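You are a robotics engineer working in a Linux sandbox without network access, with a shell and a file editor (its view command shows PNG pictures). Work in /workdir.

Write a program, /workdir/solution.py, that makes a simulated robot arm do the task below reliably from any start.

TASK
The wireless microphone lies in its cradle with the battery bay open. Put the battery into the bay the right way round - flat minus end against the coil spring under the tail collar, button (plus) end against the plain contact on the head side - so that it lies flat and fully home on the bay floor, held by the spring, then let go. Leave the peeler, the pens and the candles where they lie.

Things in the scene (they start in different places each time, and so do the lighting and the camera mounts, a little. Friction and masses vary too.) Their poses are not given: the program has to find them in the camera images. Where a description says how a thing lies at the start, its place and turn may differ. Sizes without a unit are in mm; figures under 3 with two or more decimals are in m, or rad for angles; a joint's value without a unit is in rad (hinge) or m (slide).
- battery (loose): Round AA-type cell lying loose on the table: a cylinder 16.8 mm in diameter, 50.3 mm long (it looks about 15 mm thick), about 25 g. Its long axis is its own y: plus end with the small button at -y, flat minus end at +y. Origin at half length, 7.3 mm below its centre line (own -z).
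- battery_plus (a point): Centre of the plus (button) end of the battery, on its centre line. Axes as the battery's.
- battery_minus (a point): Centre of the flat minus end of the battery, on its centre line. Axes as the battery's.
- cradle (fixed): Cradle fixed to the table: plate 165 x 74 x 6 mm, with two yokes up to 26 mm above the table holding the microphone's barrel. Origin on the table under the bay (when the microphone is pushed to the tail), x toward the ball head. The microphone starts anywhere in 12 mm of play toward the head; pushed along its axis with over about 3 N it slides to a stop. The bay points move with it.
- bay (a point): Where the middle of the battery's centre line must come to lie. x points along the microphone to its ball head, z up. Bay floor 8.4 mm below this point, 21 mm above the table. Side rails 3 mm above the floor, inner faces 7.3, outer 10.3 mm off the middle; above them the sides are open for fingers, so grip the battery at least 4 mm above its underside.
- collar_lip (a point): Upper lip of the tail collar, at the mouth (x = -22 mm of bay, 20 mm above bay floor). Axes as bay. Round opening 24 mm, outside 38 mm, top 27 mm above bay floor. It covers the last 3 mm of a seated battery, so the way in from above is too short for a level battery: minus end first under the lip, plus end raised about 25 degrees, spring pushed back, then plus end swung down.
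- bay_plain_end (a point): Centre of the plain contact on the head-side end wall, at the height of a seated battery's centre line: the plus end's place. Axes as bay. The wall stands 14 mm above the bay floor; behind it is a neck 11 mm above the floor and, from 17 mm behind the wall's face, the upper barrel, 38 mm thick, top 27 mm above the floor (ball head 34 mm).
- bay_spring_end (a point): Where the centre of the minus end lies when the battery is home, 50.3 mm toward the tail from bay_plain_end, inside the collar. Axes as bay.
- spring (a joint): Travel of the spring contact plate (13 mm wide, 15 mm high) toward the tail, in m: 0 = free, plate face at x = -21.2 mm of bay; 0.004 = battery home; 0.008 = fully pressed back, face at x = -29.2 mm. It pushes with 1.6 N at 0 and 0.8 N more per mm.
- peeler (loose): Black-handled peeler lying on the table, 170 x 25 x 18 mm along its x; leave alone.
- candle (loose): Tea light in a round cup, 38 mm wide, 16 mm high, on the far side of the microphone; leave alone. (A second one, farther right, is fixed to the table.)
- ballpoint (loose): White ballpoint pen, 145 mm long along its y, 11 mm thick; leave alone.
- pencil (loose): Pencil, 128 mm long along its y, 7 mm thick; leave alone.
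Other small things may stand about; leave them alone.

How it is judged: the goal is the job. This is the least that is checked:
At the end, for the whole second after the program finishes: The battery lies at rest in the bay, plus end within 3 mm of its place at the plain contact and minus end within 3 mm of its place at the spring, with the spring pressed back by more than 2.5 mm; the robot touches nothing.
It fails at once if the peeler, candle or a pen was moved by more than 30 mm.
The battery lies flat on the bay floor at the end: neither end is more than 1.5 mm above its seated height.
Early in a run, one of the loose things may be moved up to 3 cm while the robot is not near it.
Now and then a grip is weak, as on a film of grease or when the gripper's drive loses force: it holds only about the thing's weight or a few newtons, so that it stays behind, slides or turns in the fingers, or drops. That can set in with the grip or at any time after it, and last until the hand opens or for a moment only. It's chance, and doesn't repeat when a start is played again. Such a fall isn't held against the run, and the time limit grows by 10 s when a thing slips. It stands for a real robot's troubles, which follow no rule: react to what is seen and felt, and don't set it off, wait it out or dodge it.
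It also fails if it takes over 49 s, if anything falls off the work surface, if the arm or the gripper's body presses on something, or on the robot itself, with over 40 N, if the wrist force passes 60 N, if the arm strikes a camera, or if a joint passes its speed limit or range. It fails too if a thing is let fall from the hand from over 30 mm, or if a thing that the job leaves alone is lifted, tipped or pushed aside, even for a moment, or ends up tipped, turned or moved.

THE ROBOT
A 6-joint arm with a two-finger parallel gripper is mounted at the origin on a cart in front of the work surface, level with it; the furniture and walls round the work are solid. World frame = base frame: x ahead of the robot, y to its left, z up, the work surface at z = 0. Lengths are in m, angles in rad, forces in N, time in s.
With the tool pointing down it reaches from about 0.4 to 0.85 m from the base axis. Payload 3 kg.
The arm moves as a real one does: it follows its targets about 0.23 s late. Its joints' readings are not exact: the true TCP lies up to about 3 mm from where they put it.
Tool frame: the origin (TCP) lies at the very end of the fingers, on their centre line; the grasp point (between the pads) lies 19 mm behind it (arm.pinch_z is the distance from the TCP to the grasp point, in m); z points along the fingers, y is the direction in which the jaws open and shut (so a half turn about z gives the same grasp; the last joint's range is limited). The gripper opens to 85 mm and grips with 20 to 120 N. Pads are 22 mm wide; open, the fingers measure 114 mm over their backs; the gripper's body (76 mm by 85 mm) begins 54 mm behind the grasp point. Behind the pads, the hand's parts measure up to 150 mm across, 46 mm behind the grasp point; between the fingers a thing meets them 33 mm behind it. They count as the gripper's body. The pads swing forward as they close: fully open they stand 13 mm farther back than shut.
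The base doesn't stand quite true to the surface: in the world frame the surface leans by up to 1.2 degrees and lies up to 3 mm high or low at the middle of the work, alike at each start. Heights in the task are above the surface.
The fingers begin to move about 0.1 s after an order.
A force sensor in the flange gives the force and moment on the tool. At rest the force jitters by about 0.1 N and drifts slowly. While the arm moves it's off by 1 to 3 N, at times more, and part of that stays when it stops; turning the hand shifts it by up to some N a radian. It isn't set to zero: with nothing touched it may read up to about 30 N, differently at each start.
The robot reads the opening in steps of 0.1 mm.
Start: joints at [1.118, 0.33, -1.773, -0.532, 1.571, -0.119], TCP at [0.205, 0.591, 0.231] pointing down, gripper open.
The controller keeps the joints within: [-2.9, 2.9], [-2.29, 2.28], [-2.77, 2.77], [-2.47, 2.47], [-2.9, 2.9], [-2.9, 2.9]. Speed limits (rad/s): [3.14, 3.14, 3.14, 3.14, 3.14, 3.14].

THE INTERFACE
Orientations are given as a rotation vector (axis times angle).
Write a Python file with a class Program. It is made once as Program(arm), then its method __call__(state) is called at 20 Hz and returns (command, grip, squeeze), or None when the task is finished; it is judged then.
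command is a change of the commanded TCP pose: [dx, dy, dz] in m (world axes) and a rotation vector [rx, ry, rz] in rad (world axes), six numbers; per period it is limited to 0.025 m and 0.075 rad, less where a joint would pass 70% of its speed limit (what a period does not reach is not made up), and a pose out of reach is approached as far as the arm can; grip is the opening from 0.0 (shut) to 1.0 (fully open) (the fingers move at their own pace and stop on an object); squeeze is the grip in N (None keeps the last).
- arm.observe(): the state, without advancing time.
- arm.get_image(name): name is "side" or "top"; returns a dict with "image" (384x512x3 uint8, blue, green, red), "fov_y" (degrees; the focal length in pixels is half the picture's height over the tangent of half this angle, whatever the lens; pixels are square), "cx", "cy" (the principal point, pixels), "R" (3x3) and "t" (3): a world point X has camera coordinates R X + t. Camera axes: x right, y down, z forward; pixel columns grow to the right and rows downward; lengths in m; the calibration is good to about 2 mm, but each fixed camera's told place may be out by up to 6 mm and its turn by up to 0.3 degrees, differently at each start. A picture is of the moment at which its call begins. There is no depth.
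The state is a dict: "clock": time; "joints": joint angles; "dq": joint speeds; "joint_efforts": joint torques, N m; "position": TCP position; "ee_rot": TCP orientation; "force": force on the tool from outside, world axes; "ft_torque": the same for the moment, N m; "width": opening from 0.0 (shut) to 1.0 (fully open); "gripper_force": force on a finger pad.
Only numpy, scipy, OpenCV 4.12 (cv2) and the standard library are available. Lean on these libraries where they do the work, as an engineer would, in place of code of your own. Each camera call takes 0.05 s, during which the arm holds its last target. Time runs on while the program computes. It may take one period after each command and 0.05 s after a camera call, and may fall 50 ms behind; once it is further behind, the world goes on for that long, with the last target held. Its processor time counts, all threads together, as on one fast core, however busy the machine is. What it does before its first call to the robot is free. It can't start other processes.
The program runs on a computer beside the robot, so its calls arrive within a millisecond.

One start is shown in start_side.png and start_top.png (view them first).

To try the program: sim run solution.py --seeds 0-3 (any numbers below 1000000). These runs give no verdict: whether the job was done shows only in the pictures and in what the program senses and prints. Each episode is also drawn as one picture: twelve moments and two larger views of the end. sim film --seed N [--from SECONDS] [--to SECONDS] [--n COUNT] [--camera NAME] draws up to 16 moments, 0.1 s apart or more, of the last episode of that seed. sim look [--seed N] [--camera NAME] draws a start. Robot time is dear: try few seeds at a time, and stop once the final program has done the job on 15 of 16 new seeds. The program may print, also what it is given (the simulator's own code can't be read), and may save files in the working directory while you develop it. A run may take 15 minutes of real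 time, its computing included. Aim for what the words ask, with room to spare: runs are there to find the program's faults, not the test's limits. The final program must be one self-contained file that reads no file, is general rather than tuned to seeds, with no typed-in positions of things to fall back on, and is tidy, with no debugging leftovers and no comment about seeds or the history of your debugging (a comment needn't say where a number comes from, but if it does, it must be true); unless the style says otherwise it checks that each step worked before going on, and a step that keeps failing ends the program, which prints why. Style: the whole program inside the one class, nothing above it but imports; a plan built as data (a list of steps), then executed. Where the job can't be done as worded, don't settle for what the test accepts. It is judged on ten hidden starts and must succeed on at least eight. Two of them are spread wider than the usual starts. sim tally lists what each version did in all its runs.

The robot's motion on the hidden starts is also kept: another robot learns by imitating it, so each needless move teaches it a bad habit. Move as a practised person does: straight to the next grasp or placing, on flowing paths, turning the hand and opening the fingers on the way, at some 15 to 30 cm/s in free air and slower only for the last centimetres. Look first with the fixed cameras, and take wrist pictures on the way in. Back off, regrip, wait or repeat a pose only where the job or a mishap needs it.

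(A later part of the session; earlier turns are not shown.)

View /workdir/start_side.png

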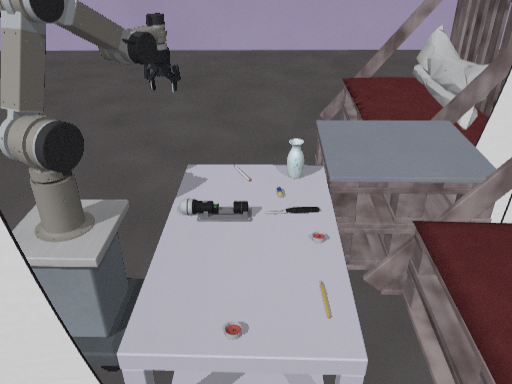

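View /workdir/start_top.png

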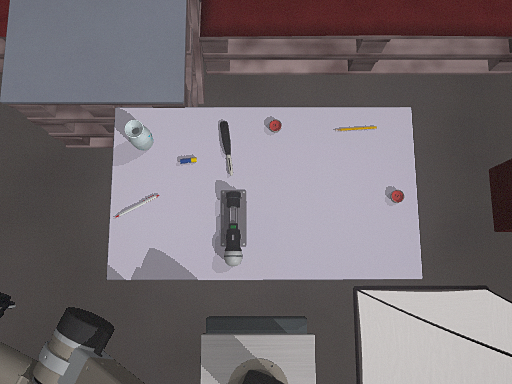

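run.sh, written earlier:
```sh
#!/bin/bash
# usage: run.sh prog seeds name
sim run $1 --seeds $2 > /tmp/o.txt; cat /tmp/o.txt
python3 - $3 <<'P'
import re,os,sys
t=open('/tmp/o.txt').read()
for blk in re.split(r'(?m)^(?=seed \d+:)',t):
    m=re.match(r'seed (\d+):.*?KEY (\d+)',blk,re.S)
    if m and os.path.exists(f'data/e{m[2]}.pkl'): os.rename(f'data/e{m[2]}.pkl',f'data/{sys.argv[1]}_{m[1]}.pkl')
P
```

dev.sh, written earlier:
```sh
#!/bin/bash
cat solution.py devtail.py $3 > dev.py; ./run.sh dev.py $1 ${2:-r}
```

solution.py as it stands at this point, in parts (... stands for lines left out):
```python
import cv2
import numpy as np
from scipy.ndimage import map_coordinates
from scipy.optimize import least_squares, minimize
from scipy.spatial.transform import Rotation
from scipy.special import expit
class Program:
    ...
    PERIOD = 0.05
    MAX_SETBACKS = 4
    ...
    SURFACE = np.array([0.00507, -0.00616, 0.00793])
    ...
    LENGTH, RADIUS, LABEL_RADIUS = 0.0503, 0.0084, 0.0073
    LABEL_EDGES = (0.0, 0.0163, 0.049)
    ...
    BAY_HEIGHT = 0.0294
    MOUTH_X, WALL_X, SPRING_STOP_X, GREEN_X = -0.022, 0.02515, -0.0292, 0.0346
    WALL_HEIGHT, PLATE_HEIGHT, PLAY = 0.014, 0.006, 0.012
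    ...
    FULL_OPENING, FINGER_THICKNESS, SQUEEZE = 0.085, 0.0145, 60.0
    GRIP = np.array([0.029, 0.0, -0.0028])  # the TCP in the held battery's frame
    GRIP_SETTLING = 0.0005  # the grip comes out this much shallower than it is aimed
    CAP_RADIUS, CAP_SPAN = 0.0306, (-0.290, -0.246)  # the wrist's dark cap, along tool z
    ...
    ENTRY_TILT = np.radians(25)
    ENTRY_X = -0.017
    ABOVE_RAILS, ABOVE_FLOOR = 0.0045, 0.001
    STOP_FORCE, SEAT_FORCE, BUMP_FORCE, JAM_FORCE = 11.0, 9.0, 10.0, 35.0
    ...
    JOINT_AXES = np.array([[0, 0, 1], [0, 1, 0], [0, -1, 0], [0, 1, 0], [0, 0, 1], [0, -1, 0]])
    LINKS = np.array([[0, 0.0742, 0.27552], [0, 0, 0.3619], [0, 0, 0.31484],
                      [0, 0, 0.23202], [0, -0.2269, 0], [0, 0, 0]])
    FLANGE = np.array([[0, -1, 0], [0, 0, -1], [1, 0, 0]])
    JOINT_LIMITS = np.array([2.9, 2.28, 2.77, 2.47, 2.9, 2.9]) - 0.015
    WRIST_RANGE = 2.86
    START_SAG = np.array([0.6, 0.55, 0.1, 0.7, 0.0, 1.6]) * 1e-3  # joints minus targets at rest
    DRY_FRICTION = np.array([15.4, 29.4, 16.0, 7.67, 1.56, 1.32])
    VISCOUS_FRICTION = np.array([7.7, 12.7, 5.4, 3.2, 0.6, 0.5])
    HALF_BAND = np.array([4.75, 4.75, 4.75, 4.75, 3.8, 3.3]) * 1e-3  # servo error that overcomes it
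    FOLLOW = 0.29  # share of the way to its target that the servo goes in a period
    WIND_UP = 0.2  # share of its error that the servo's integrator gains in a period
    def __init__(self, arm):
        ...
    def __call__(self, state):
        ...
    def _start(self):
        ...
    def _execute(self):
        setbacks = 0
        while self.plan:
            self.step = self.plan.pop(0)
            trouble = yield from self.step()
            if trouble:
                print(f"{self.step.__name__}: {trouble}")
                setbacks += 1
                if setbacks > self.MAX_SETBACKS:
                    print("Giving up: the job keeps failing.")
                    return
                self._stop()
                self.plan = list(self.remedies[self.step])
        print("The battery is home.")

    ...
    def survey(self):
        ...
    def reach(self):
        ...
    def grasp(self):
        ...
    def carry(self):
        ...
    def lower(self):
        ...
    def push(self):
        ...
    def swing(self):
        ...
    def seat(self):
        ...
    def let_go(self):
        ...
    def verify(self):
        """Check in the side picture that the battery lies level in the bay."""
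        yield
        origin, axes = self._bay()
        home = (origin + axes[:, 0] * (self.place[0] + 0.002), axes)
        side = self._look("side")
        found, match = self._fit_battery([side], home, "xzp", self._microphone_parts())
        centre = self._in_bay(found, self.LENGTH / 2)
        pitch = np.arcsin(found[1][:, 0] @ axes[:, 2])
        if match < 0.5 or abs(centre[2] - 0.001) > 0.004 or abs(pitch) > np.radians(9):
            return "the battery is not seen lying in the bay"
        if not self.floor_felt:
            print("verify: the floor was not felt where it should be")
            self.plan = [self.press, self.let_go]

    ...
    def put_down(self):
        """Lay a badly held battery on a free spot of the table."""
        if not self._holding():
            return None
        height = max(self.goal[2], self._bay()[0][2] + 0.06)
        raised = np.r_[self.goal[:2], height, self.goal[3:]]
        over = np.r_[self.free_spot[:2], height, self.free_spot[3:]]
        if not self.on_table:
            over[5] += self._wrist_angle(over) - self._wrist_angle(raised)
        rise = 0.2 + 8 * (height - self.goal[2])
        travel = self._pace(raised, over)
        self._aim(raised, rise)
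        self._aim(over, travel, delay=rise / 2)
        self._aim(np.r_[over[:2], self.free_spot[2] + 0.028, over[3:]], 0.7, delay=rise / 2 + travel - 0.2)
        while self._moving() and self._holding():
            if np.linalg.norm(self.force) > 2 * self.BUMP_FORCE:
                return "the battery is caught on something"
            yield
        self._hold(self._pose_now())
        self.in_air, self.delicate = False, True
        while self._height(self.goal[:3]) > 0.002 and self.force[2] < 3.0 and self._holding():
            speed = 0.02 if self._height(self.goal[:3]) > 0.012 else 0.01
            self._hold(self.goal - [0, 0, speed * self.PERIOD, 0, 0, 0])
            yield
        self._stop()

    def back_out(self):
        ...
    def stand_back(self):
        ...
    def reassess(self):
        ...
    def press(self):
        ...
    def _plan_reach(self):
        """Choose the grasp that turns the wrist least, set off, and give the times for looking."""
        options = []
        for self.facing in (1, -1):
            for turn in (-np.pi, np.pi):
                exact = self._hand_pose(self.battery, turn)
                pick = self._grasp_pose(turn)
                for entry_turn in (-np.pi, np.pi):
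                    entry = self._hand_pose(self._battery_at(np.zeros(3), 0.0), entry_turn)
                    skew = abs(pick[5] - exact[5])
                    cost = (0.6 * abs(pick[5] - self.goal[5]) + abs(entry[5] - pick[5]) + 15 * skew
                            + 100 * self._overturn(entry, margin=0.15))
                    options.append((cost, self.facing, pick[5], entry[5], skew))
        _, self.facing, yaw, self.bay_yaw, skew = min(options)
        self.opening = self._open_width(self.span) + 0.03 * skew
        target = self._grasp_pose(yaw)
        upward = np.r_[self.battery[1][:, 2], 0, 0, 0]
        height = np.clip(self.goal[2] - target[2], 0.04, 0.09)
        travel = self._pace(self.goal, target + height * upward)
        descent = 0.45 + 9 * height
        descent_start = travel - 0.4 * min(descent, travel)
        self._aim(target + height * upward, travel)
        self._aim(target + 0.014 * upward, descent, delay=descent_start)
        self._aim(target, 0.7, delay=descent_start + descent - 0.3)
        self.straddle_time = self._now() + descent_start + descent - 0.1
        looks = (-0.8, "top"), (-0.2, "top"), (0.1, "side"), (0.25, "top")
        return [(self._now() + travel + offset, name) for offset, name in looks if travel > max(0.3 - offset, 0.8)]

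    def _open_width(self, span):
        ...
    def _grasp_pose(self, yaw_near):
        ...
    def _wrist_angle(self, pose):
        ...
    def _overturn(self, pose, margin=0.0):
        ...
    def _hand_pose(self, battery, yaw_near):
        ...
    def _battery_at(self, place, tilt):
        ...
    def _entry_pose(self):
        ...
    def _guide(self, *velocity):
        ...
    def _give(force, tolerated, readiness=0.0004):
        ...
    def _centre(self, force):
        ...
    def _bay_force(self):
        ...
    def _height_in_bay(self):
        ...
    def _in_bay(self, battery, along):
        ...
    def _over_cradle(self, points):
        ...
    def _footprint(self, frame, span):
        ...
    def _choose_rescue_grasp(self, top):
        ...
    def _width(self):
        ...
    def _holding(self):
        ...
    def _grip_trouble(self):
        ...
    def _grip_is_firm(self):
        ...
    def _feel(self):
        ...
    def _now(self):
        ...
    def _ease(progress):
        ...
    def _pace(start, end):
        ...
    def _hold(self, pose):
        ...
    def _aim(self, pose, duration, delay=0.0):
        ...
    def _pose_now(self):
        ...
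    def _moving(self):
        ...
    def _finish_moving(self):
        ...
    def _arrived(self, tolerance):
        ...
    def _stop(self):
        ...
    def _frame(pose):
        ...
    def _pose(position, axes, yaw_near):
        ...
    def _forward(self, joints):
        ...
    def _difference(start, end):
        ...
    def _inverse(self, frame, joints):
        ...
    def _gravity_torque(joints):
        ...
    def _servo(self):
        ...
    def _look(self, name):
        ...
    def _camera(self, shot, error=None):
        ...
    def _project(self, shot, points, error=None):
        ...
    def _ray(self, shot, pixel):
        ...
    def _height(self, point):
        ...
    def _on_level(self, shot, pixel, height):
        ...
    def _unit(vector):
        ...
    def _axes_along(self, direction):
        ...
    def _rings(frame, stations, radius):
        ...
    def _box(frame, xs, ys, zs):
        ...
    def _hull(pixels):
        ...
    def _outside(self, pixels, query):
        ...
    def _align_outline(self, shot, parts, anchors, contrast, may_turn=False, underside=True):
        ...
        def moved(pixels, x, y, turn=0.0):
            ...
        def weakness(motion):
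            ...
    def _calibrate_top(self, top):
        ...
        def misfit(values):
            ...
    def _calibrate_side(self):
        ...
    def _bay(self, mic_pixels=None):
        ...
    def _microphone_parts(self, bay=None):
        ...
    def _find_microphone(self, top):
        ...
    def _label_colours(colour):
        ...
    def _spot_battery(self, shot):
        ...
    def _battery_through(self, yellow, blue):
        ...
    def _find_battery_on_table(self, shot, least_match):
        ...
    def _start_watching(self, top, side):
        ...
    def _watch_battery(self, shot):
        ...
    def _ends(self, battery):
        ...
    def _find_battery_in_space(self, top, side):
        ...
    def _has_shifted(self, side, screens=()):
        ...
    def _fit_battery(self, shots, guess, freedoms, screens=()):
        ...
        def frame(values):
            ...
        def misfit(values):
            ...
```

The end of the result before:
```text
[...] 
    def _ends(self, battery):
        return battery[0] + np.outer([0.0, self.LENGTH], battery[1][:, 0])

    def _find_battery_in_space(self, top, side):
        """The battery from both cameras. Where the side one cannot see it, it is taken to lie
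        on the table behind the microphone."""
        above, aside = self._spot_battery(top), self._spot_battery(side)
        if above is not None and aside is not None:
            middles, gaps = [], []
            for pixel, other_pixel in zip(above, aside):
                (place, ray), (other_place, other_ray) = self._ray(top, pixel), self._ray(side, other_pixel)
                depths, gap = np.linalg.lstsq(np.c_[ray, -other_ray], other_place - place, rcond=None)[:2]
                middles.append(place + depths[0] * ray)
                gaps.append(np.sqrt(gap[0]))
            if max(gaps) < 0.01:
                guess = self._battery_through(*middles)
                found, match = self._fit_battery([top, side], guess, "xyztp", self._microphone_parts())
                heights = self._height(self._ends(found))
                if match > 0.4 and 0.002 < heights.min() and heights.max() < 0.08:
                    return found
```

```bash
cd /workdir && sed -n 1000,1063p solution.py; cat dev.sh; ls; sim tally | tail -30; awk 'length>120' solution.py | wc -l
```

```text
                    return found
        return self._find_battery_on_table(top, 0.6)

    def _has_shifted(self, side, screens=()):
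        """Whether the side picture shows that the battery has slid or turned in the fingers.

        A picture is believed only once, so that a misleading view cannot hold up the job.
        """
        position, hand = side["hand"]
        axes = hand @ np.diag([self.facing, -self.facing, -1])
        expected = position - axes @ self.GRIP, axes
        toward_plus, near, _ = np.sign((self._camera(side)[0] - position) @ axes)
        finger = self._box((position, axes), (-0.012, 0.012), (0.006 * near, 0.019 * near), (0.0, 0.05))
        found, match = self._fit_battery([side], expected, "xzp", [finger, *screens])
        # Only the end that faces the camera is sure to be in view.
        stub = 0.045 if toward_plus > 0 else 0.01
        seen, due = (self._project(side, origin + stub * turn[:, 0]) for origin, turn in (found, expected))
        # In the open, not finding the battery is a sign too; behind screens it may just be hidden.
        shifted = np.linalg.norm(seen - due) > 1.8 if match > (0.6 if screens else 0.35) else not screens
        if shifted and not self.shift_seen:
            self.shift_seen = True
            return True
        return False

    def _fit_battery(self, shots, guess, freedoms, screens=()):
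        """Fit the label's two colours to the pictures, leaving out what the screens may hide.

        The freedoms are letters: slides along the guess's x, y, z, and its turn t and pitch p.
        Gives the frame found and the share of the colour in view that it accounts for.
        """
        middle = guess[0] + guess[1][:, 0] * self.LENGTH / 2
        views = []
        for shot in shots:
            x, y = np.clip(self._project(shot, middle).astype(int), 15, np.array(shot["image"].shape[1::-1]) - 16)
            grid = np.stack(np.meshgrid(np.arange(x - 15.0, x + 16), np.arange(y - 15.0, y + 16)), axis=-1)
            clear = np.ones(grid.shape[:2], bool)
            for screen in screens:
                clear &= self._outside(self._project(shot, screen), grid) > 0.5
            colours = self._label_colours(shot["colour"][y - 15:y + 16, x - 15:x + 16][clear])
            views.append((shot, grid[clear], np.maximum(colours - 0.02, 0) * [[0.5], [1.0]]))

        def frame(values):
            motion = np.zeros(5)
            motion[["xyztp".index(letter) for letter in freedoms]] = values
            axes = guess[1] @ cv2.Rodrigues(np.array([0.0, motion[4], motion[3]]) / 25)[0]
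            return middle + guess[1] @ motion[:3] * 1e-3 - axes[:, 0] * self.LENGTH / 2, axes

        def misfit(values):
            battery, parts = frame(values), [0.002 * np.asarray(values)]
            for shot, grid, colours in views:
                # Seen from one end, each band is what it adds to the outline of those before it.
                order = 1 if (self._camera(shot)[0] - middle) @ battery[1][:, 0] < 0 else -1
                edges = self.LABEL_EDGES[::order]
                rings = self._project(shot, self._rings(battery, (edges[0] - 0.02 * order,) + edges, self.LABEL_RADIUS))
                cover = [expit(-self._outside(rings[[0, ring]], grid) / 0.35) for ring in (1, 2, 3)]
                for band, colour in zip(np.diff(cover, axis=0)[::order], colours):
                    parts.append(colour - band * (band @ colour) / (band @ band + 0.5))
            return np.concatenate(parts)

        best = least_squares(misfit, np.zeros(len(freedoms)), jac=lambda values: np.transpose(
            [(misfit(values + step) - misfit(values - step)) / 0.2 for step in 0.1 * np.eye(len(values))]),
            max_nfev=8, ftol=1e-3)
        total = sum((colours ** 2).sum() for _, _, colours in views)
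        return frame(best.x), (total - 2 * best.cost) / (total + 0.02)
#!/bin/bash
cat solution.py devtail.py $3 > dev.py; ./run.sh dev.py $1 ${2:-r}
cap.py
cap2.py
cap3.py
capt.py
data
dev.py
dev.sh
devtail.py
ex1.py
ex2.py
ex3.py
ex3s.py
grab.py
ident.py
ident2.py
ident3.py
ih.py
kin.py
mis.py
mis.sh
ov.py
ov2.py
ov3.py
pics
pl.py
pl2.py
probe.py
rect.py
run.sh
sidetest.py
solution.py
start_side.png
start_top.png
tab.py
util.py
vtest.py
versions 1-4: 20 runs
version 5, ex3s.py: 1 runs, on seeds 5; peak wrist force 25 N, highest fall 0 mm, largest shift of a thing to be left alone 0 mm
version 6, ex3.py: 4 runs, on seeds 8-11; peak wrist force 62 N, highest fall 0 mm, largest shift of a thing to be left alone 0 mm
version 7, dev.py: 1 runs, on seeds 0; peak wrist force 23 N, highest fall 0 mm, largest shift of a thing to be left alone 0 mm
version 8, dev.py: 4 runs, on seeds 0-3; peak wrist force 21 N, highest fall 0 mm, largest shift of a thing to be left alone 0 mm
version 9, dev.py: 8 runs, on seeds 4-11; peak wrist force 21 N, highest fall 0 mm, largest shift of a thing to be left alone 0 mm
version 10, dev.py: 4 runs, on seeds 12-15; peak wrist force 27 N, highest fall 0 mm, largest shift of a thing to be left alone 0 mm
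version 11, dev.py: 8 runs, on seeds 0-7; peak wrist force 22 N, highest fall 53 mm, largest shift of a thing to be left alone 0 mm
version 12, dev.py: 8 runs, on seeds 8-15; peak wrist force 60 N, highest fall 60 mm, largest shift of a thing to be left alone 0 mm
version 13, dev.py: 1 runs, on seeds 9; peak wrist force 21 N, highest fall 60 mm, largest shift of a thing to be left alone 0 mm
version 14, dev.py: 3 runs, on seeds 0-2; peak wrist force 21 N, highest fall 26 mm, largest shift of a thing to be left alone 0 mm
version 15, dev.py: 8 runs, on seeds 102-103,105-106,117,120,125,129; peak wrist force 26 N, highest fall 0 mm, largest shift of a thing to be left alone 0 mm
version 16, dev.py: 8 runs, on seeds 102,120,129,200-204; peak wrist force 23 N, highest fall 0 mm, largest shift of a thing to be left alone 0 mm
The program as it stands hasn't run.
1
```

```bash
cd /workdir && cp solution.py data/solution_v16.py && python3 - <<'E'
s=open('solution.py').read()
def rep(a,b):
    global s
    assert s.count(a)==1,a
    s=s.replace(a,b)
rep("""            self.step = self.plan.pop(0)
            trouble = yield from self.step()
            if trouble:
                print(f"{self.step.__name__}: {trouble}")""","""            step = self.plan.pop(0)
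            trouble = yield from step()
            if trouble:
                print(f"{step.__name__}: {trouble}")""")
rep("self.remedies[self.step]","self.remedies[step]")
rep("""        pitch = np.arcsin(found[1][:, 0] @ axes[:, 2])
        if match < 0.5 or abs(centre[2] - 0.001) > 0.004 or abs(pitch) > np.radians(9):""","""        tilt = np.arcsin(found[1][:, 0] @ axes[:, 2])
        if match < 0.5 or abs(centre[2] - 0.001) > 0.004 or tilt > np.radians(9):""")
rep("""        height = max(self.goal[2], self._bay()[0][2] + 0.06)
""","""        over_spot = np.linalg.norm(self.goal[:2] - self.free_spot[:2]) < 0.005
        height = self.goal[2] if over_spot else max(self.goal[2], self._bay()[0][2] + 0.06)
""")
rep("""        self._aim(np.r_[over[:2], self.free_spot[2] + 0.028, over[3:]], 0.7, delay=rise / 2 + travel - 0.2)
""","""        low = np.r_[over[:2], min(height, self.free_spot[2] + 0.028), over[3:]]
        self._aim(low, 0.7, delay=rise / 2 + travel - 0.2)
""")
rep("""        for self.facing in (1, -1):
            for turn""","""        for facing in (1, -1):
            self.facing = facing
            for turn""")
rep("options.append((cost, self.facing, pick[5]","options.append((cost, facing, pick[5]")
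open('solution.py','w').write(s)
E
awk 'length>120{print FILENAME": "FNR": "$0}' solution.py; cat devtail.py run.sh; python3 -m pyflakes solution.py 2>&1 | head
```

```text
solution.py: 541:             for span, direction, back in ((2 * self.RADIUS, along, 0.0), (self.LENGTH, np.cross(self.up, along), 0.003)):

import pickle,time
np.set_printoptions(precision=2,suppress=True,linewidth=200)
Sol=Program
class Program(Sol):
    def __init__(s,arm):
        super().__init__(arm); s.log=[]; s.shots=[]; s.prev=None; s.seen={}; s.key=None
    def _look(s,n):
        sh=super()._look(n); s.shots.append(dict({k:v for k,v in sh.items() if k not in('colour','work')},t_=s.state['clock'],step=s.step.__name__,top_error=s.top_error,side_shift=s.side_shift))
        s.key=s.key or '%06d'%int(abs(sh['t'][0])*1e7%1e6)
        return sh
    def _fit_battery(s,shots,g,fr,sc=()):
        f,m=super()._fit_battery(shots,g,fr,sc)
        if fr=='xzp': print('   fit',(s._ends(f).mean(0)-s._ends(g).mean(0))@g[1]*1e3,'%.1f %.2f'%(np.degrees(f[1][:,0]@g[1][:,2]),m))
        return f,m
    def tamper(s,out): return out
    def __call__(s,st):
        t0=time.process_time(); out=super().__call__(st); cpu=time.process_time()-t0
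        n=s.step.__name__
        if n!=s.prev: print('%.2f %s'%(st['clock'],n),(getattr(s,'place',np.zeros(3))*1e3) if n in('push','swing','seat','let_go') else ''); s.prev=n
        if n=='let_go' and s.log and s.log[-1]['step'] in('seat','press'): print('   height %.2f'%((s._height_in_bay()-(s.GRIP[2] if s.log[-1]['step']=='seat' else s.RADIUS))*1e3))
        if s.opening==0 and n in('carry','lower','push','swing','seat','put_down') and s.log[-1]['step']!='grasp' and st['gripper_force']<45 and not s.seen.get(n): s.seen[n]=1; print('   %.2f pad force %.1f'%(st['clock'],st['gripper_force']))
        d=dict(s.state,step=n,F=s.force,cpu=cpu,wanted=s.wanted,target=s.sent[1],side=s.band_side,pose=s._pose_now())
        if hasattr(s,'facing') and s.mic_pixels:
            o,A=s._bay(); ax=Rotation.from_rotvec(s.state['ee_rot']).as_matrix()@np.diag([s.facing,-s.facing,-1]); c=(s.state['position']-ax@s.GRIP-o)@A; th=np.arcsin(ax[:,0]@A[:,2])
            d.update(Fb=s.force@A,meas=c-s.RADIUS*np.array([np.sin(th),0,np.cos(th)-1]),th=th,place=getattr(s,'place',np.zeros(3)),tilt=getattr(s,'tilt',0.),bay=(o,A),facing=s.facing)
        s.log.append(d)
        if out is None or np.linalg.norm(s.force)>38 or (st['clock']>46 and len(s.log)%20==0):
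            if out is None: s._look('side');s._look('top')
            pickle.dump((s.log,s.shots),open('data/e%s.pkl'%s.key,'wb')); print('KEY',s.key)
        return out and s.tamper(out)
#!/bin/bash
# usage: run.sh prog seeds name
sim run $1 --seeds $2 > /tmp/o.txt; cat /tmp/o.txt
python3 - $3 <<'P'
import re,os,sys
t=open('/tmp/o.txt').read()
for blk in re.split(r'(?m)^(?=seed \d+:)',t):
    m=re.match(r'seed (\d+):.*?KEY (\d+)',blk,re.S)
    if m and os.path.exists(f'data/e{m[2]}.pkl'): os.rename(f'data/e{m[2]}.pkl',f'data/{sys.argv[1]}_{m[1]}.pkl')
P
```

```bash
cd /workdir && python3 - <<'E'
s=open('solution.py').read()
a="""            for span, direction, back in ((2 * self.RADIUS, along, 0.0), (self.LENGTH, np.cross(self.up, along), 0.003)):
"""
b="""            by_sides, by_ends = (2 * self.RADIUS, along, 0.0), (self.LENGTH, np.cross(self.up, along), 0.003)
            for span, direction, back in (by_sides, by_ends):
"""
assert a in s
open('solution.py','w').write(s.replace(a,b))
t=open('devtail.py').read()
t=t.replace("    def tamper","    @property\n    def step(s):\n        f=s.job.gi_frame\n        if f and 'step' in f.f_locals: s._st=f.f_locals['step']\n        return s._st\n    def tamper")
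open('devtail.py','w').write(t)
E
sim run solution.py --seeds 300-307
```

```text
seed 300: ran (16.05 s)
  peaks (forces smoothed over 0.04 s; joint_speed as a share of its limit): {'wrist_N': 18.47, 'joint_speed': 0.47}
  printed:
    The battery is home.
seed 301: ran (15.91 s, 0.06 s of it while the program computed)
  peaks (forces smoothed over 0.04 s; joint_speed as a share of its limit): {'wrist_N': 17.87, 'joint_speed': 0.53}
  printed:
    The battery is home.
seed 302: ran (20.79 s, 0.14 s of it while the program computed)
  peaks (forces smoothed over 0.04 s; joint_speed as a share of its limit): {'wrist_N': 18.79, 'joint_speed': 0.33}
  printed:
    carry: the battery has slid out of the pads
    The battery is home.
seed 303: ran (23.29 s, 0.09 s of it while the program computed)
  peaks (forces smoothed over 0.04 s; joint_speed as a share of its limit): {'wrist_N': 16.7, 'joint_speed': 0.4}
  printed:
    push: the battery has shifted in the fingers
    The battery is home.
seed 304: ran (15.4 s)
  peaks (forces smoothed over 0.04 s; joint_speed as a share of its limit): {'wrist_N': 18.61, 'joint_speed': 0.51}
  printed:
    The battery is home.
seed 305: ran (15.45 s)
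  peaks (forces smoothed over 0.04 s; joint_speed as a share of its limit): {'wrist_N': 17.78, 'joint_speed': 0.4}
  printed:
    The battery is home.
seed 306: ran (15.65 s)
  peaks (forces smoothed over 0.04 s; joint_speed as a share of its limit): {'wrist_N': 18.94, 'joint_speed': 0.3}
  printed:
    The battery is home.
seed 307: ran (16.65 s, 0.05 s of it while the program computed)
  peaks (forces smoothed over 0.04 s; joint_speed as a share of its limit): {'wrist_N': 19.83, 'joint_speed': 0.52}
  printed:
    The battery is home.
seed 300 drawn, picture: /workdir/pics/film_86_300.png
seed 301 drawn, picture: /workdir/pics/film_86_301.png
seed 302 drawn, picture: /workdir/pics/film_86_302.png
seed 303 drawn, picture: /workdir/pics/film_86_303.png
seed 304 drawn, picture: /workdir/pics/film_86_304.png
seed 305 drawn, picture: /workdir/pics/film_86_305.png
seed 306 drawn, picture: /workdir/pics/film_86_306.png
seed 307 drawn, picture: /workdir/pics/film_86_307.png
8 run
```

View /workdir/pics/film_86_303.png

View /workdir/pics/film_86_302.png

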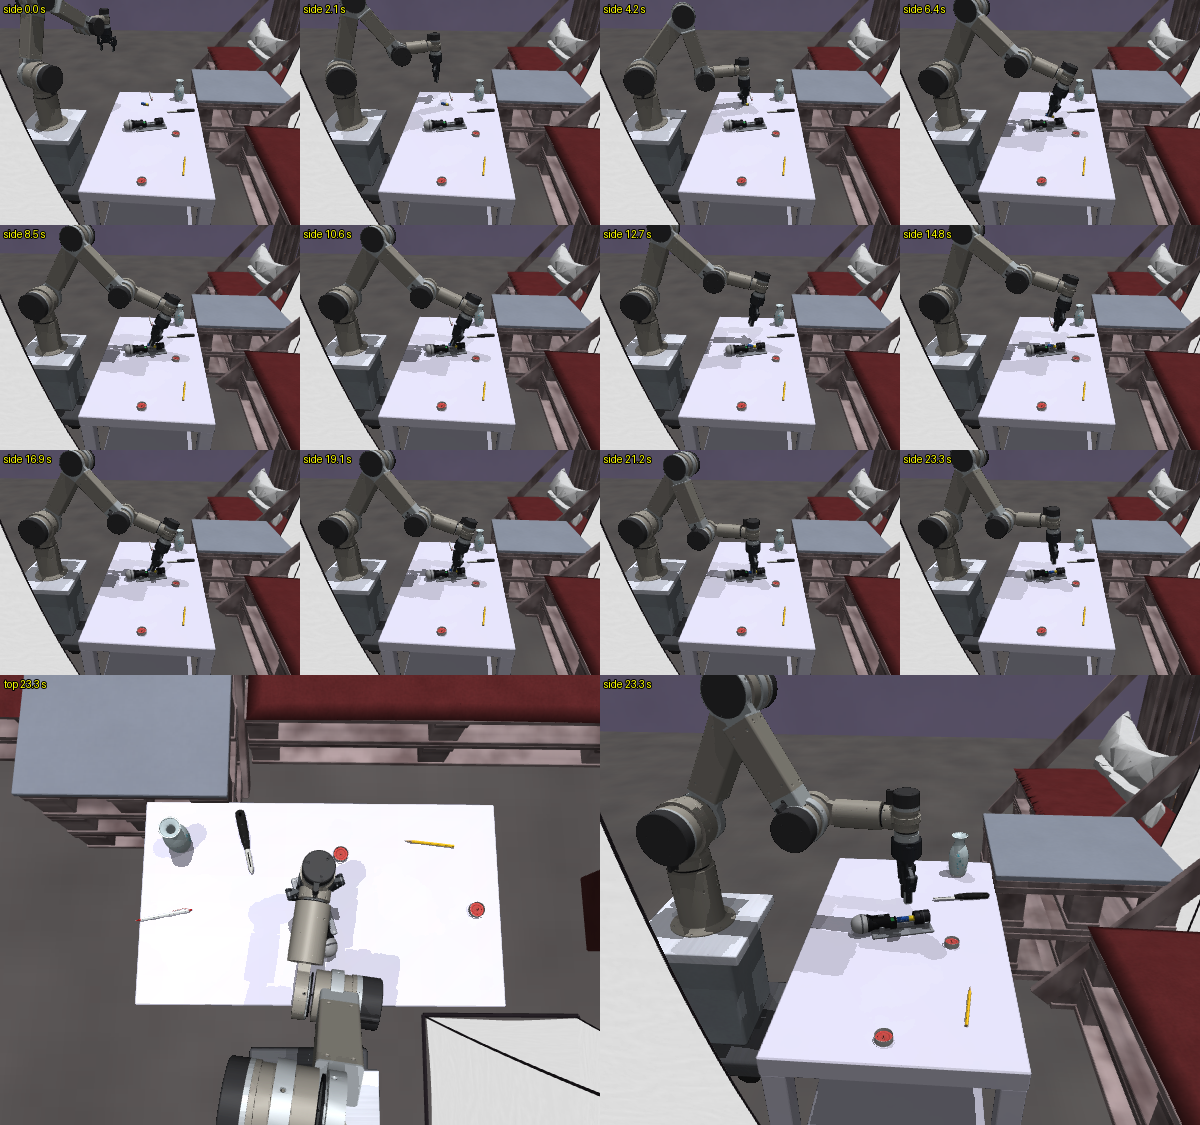

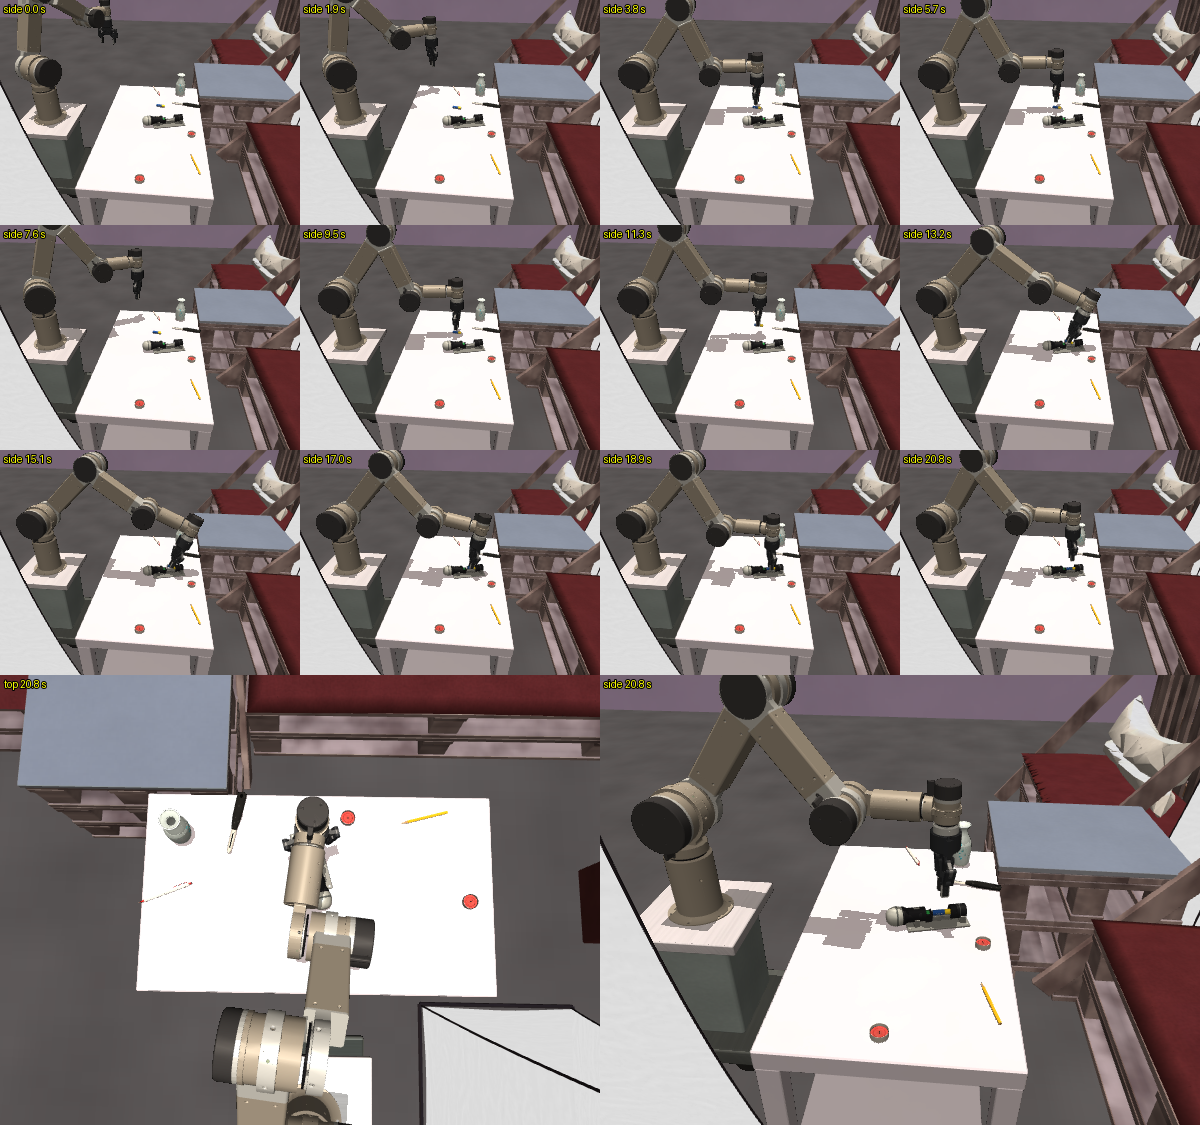

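```bash
cd /workdir && sim run solution.py --seeds 308-315
```

```text
seed 308: ran (14.9 s)
  peaks (forces smoothed over 0.04 s; joint_speed as a share of its limit): {'wrist_N': 16.85, 'joint_speed': 0.38}
  printed:
    The battery is home.
seed 309: ran (15.4 s)
  peaks (forces smoothed over 0.04 s; joint_speed as a share of its limit): {'wrist_N': 18.34, 'joint_speed': 0.3}
  printed:
    The battery is home.
seed 310: ran (15.05 s)
  peaks (forces smoothed over 0.04 s; joint_speed as a share of its limit): {'wrist_N': 19.43, 'joint_speed': 0.28}
  printed:
    The battery is home.
seed 311: ran (14.7 s)
  peaks (forces smoothed over 0.04 s; joint_speed as a share of its limit): {'wrist_N': 17.48, 'joint_speed': 0.32}
  printed:
    The battery is home.
seed 312: ran (19.65 s)
  peaks (forces smoothed over 0.04 s; joint_speed as a share of its limit): {'wrist_N': 19.45, 'joint_speed': 0.46}
  printed:
    The battery is home.
seed 313: ran (15.55 s)
  peaks (forces smoothed over 0.04 s; joint_speed as a share of its limit): {'wrist_N': 18.9, 'joint_speed': 0.3}
  printed:
    The battery is home.
seed 314: ran (16.05 s)
  peaks (forces smoothed over 0.04 s; joint_speed as a share of its limit): {'wrist_N': 18.73, 'joint_speed': 0.57}
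  printed:
    The battery is home.
seed 315: ran (16.8 s, 0.1 s of it while the program computed)
  peaks (forces smoothed over 0.04 s; joint_speed as a share of its limit): {'wrist_N': 20.99, 'joint_speed': 0.43}
  printed:
    The battery is home.
seed 308 drawn, picture: /workdir/pics/film_94_308.png
seed 309 drawn, picture: /workdir/pics/film_94_309.png
seed 310 drawn, picture: /workdir/pics/film_94_310.png
seed 311 drawn, picture: /workdir/pics/film_94_311.png
seed 312 drawn, picture: /workdir/pics/film_94_312.png
seed 313 drawn, picture: /workdir/pics/film_94_313.png
seed 314 drawn, picture: /workdir/pics/film_94_314.png
seed 315 drawn, picture: /workdir/pics/film_94_315.png
8 run
```

```bash
cd /workdir && sim tally | tail -3; python3 - <<'E'
import cv2,glob,numpy as np
T=[]
for s in range(300,316):
    im=cv2.imread(sorted(glob.glob(f'pics/film_*_{s}.png'))[-1])[675:,600:]
    f=im.astype(int); b,g,r=f[...,0],f[...,1],f[...,2]
    ye=cv2.GaussianBlur((np.minimum(r,g)-b).clip(0).astype('f4'),(0,0),1.2); bl=cv2.GaussianBlur((b-np.maximum(r,g)).clip(0).astype('f4'),(0,0),1.2)
    sc=bl*np.minimum(cv2.dilate(ye,np.ones((19,19))),40); sc[:170]=0; sc[:,430:]=0
    y,x=np.unravel_index(sc.argmax(),sc.shape)
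    t=cv2.resize(im[y-40:y+25,x-50:x+45],None,fx=4,fy=4,interpolation=cv2.INTER_CUBIC)
    cv2.putText(t,str(s),(4,20),0,.7,(0,0,255),2);T.append(t)
cv2.imwrite('/tmp/end.png',np.vstack([np.hstack(T[i:i+4]) for i in range(0,16,4)]))
E
```

View /tmp/end.png

```text
version 15, dev.py: 8 runs, on seeds 102-103,105-106,117,120,125,129; peak wrist force 26 N, highest fall 0 mm, largest shift of a thing to be left alone 0 mm
version 16, dev.py: 8 runs, on seeds 102,120,129,200-204; peak wrist force 23 N, highest fall 0 mm, largest shift of a thing to be left alone 0 mm
version 17, solution.py as it stands: 16 runs, on seeds 300-315; peak wrist force 21 N, highest fall 0 mm, largest shift of a thing to be left alone 0 mm
```

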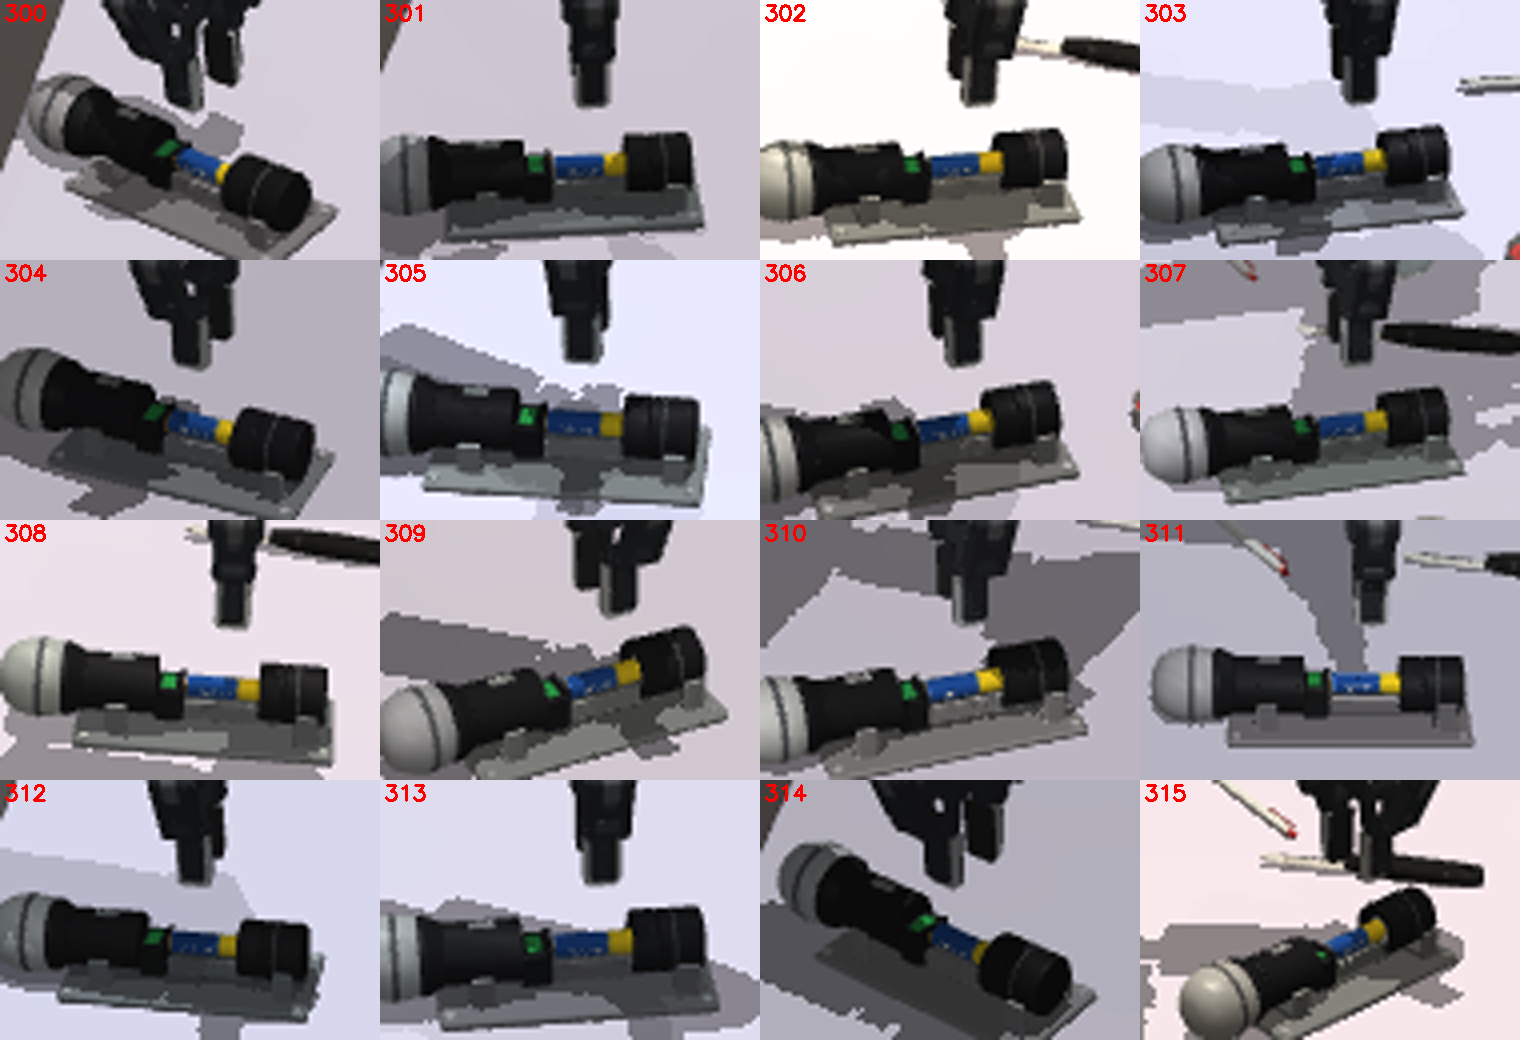

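View /workdir/pics/film_94_312.png

```bash
cd /workdir && grep -nE "open\(|seed|pickle|debug" solution.py; head -9 solution.py; grep -nE "^[^ ]" solution.py
```

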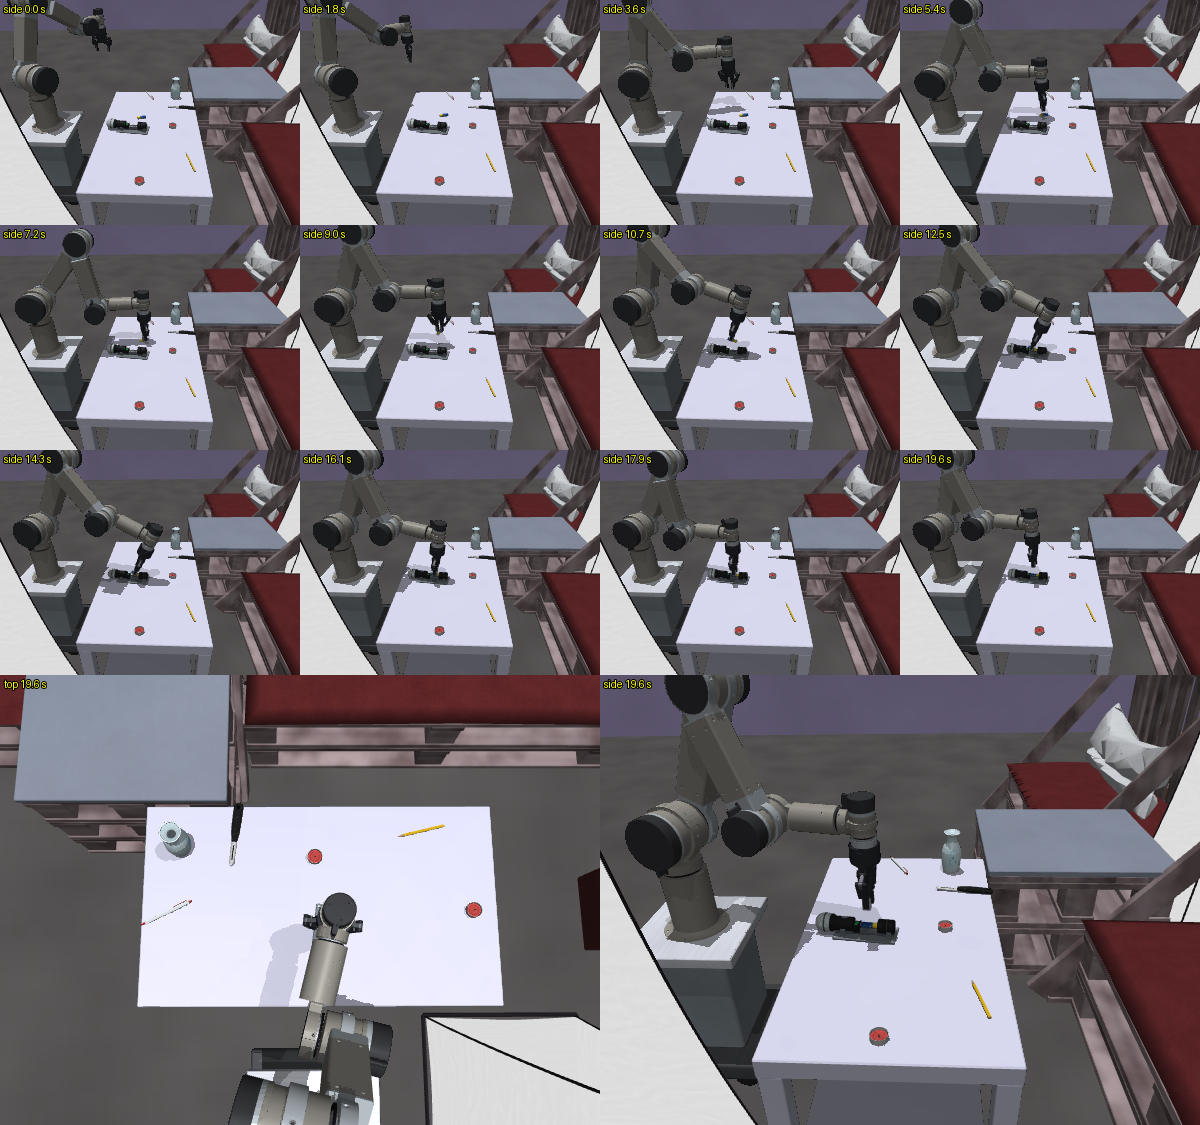

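```text
import cv2
import numpy as np
from scipy.ndimage import map_coordinates
from scipy.optimize import least_squares, minimize
from scipy.spatial.transform import Rotation
from scipy.special import expit


class Program:
1:import cv2
2:import numpy as np
3:from scipy.ndimage import map_coordinates
4:from scipy.optimize import least_squares, minimize
5:from scipy.spatial.transform import Rotation
6:from scipy.special import expit
9:class Program:
```

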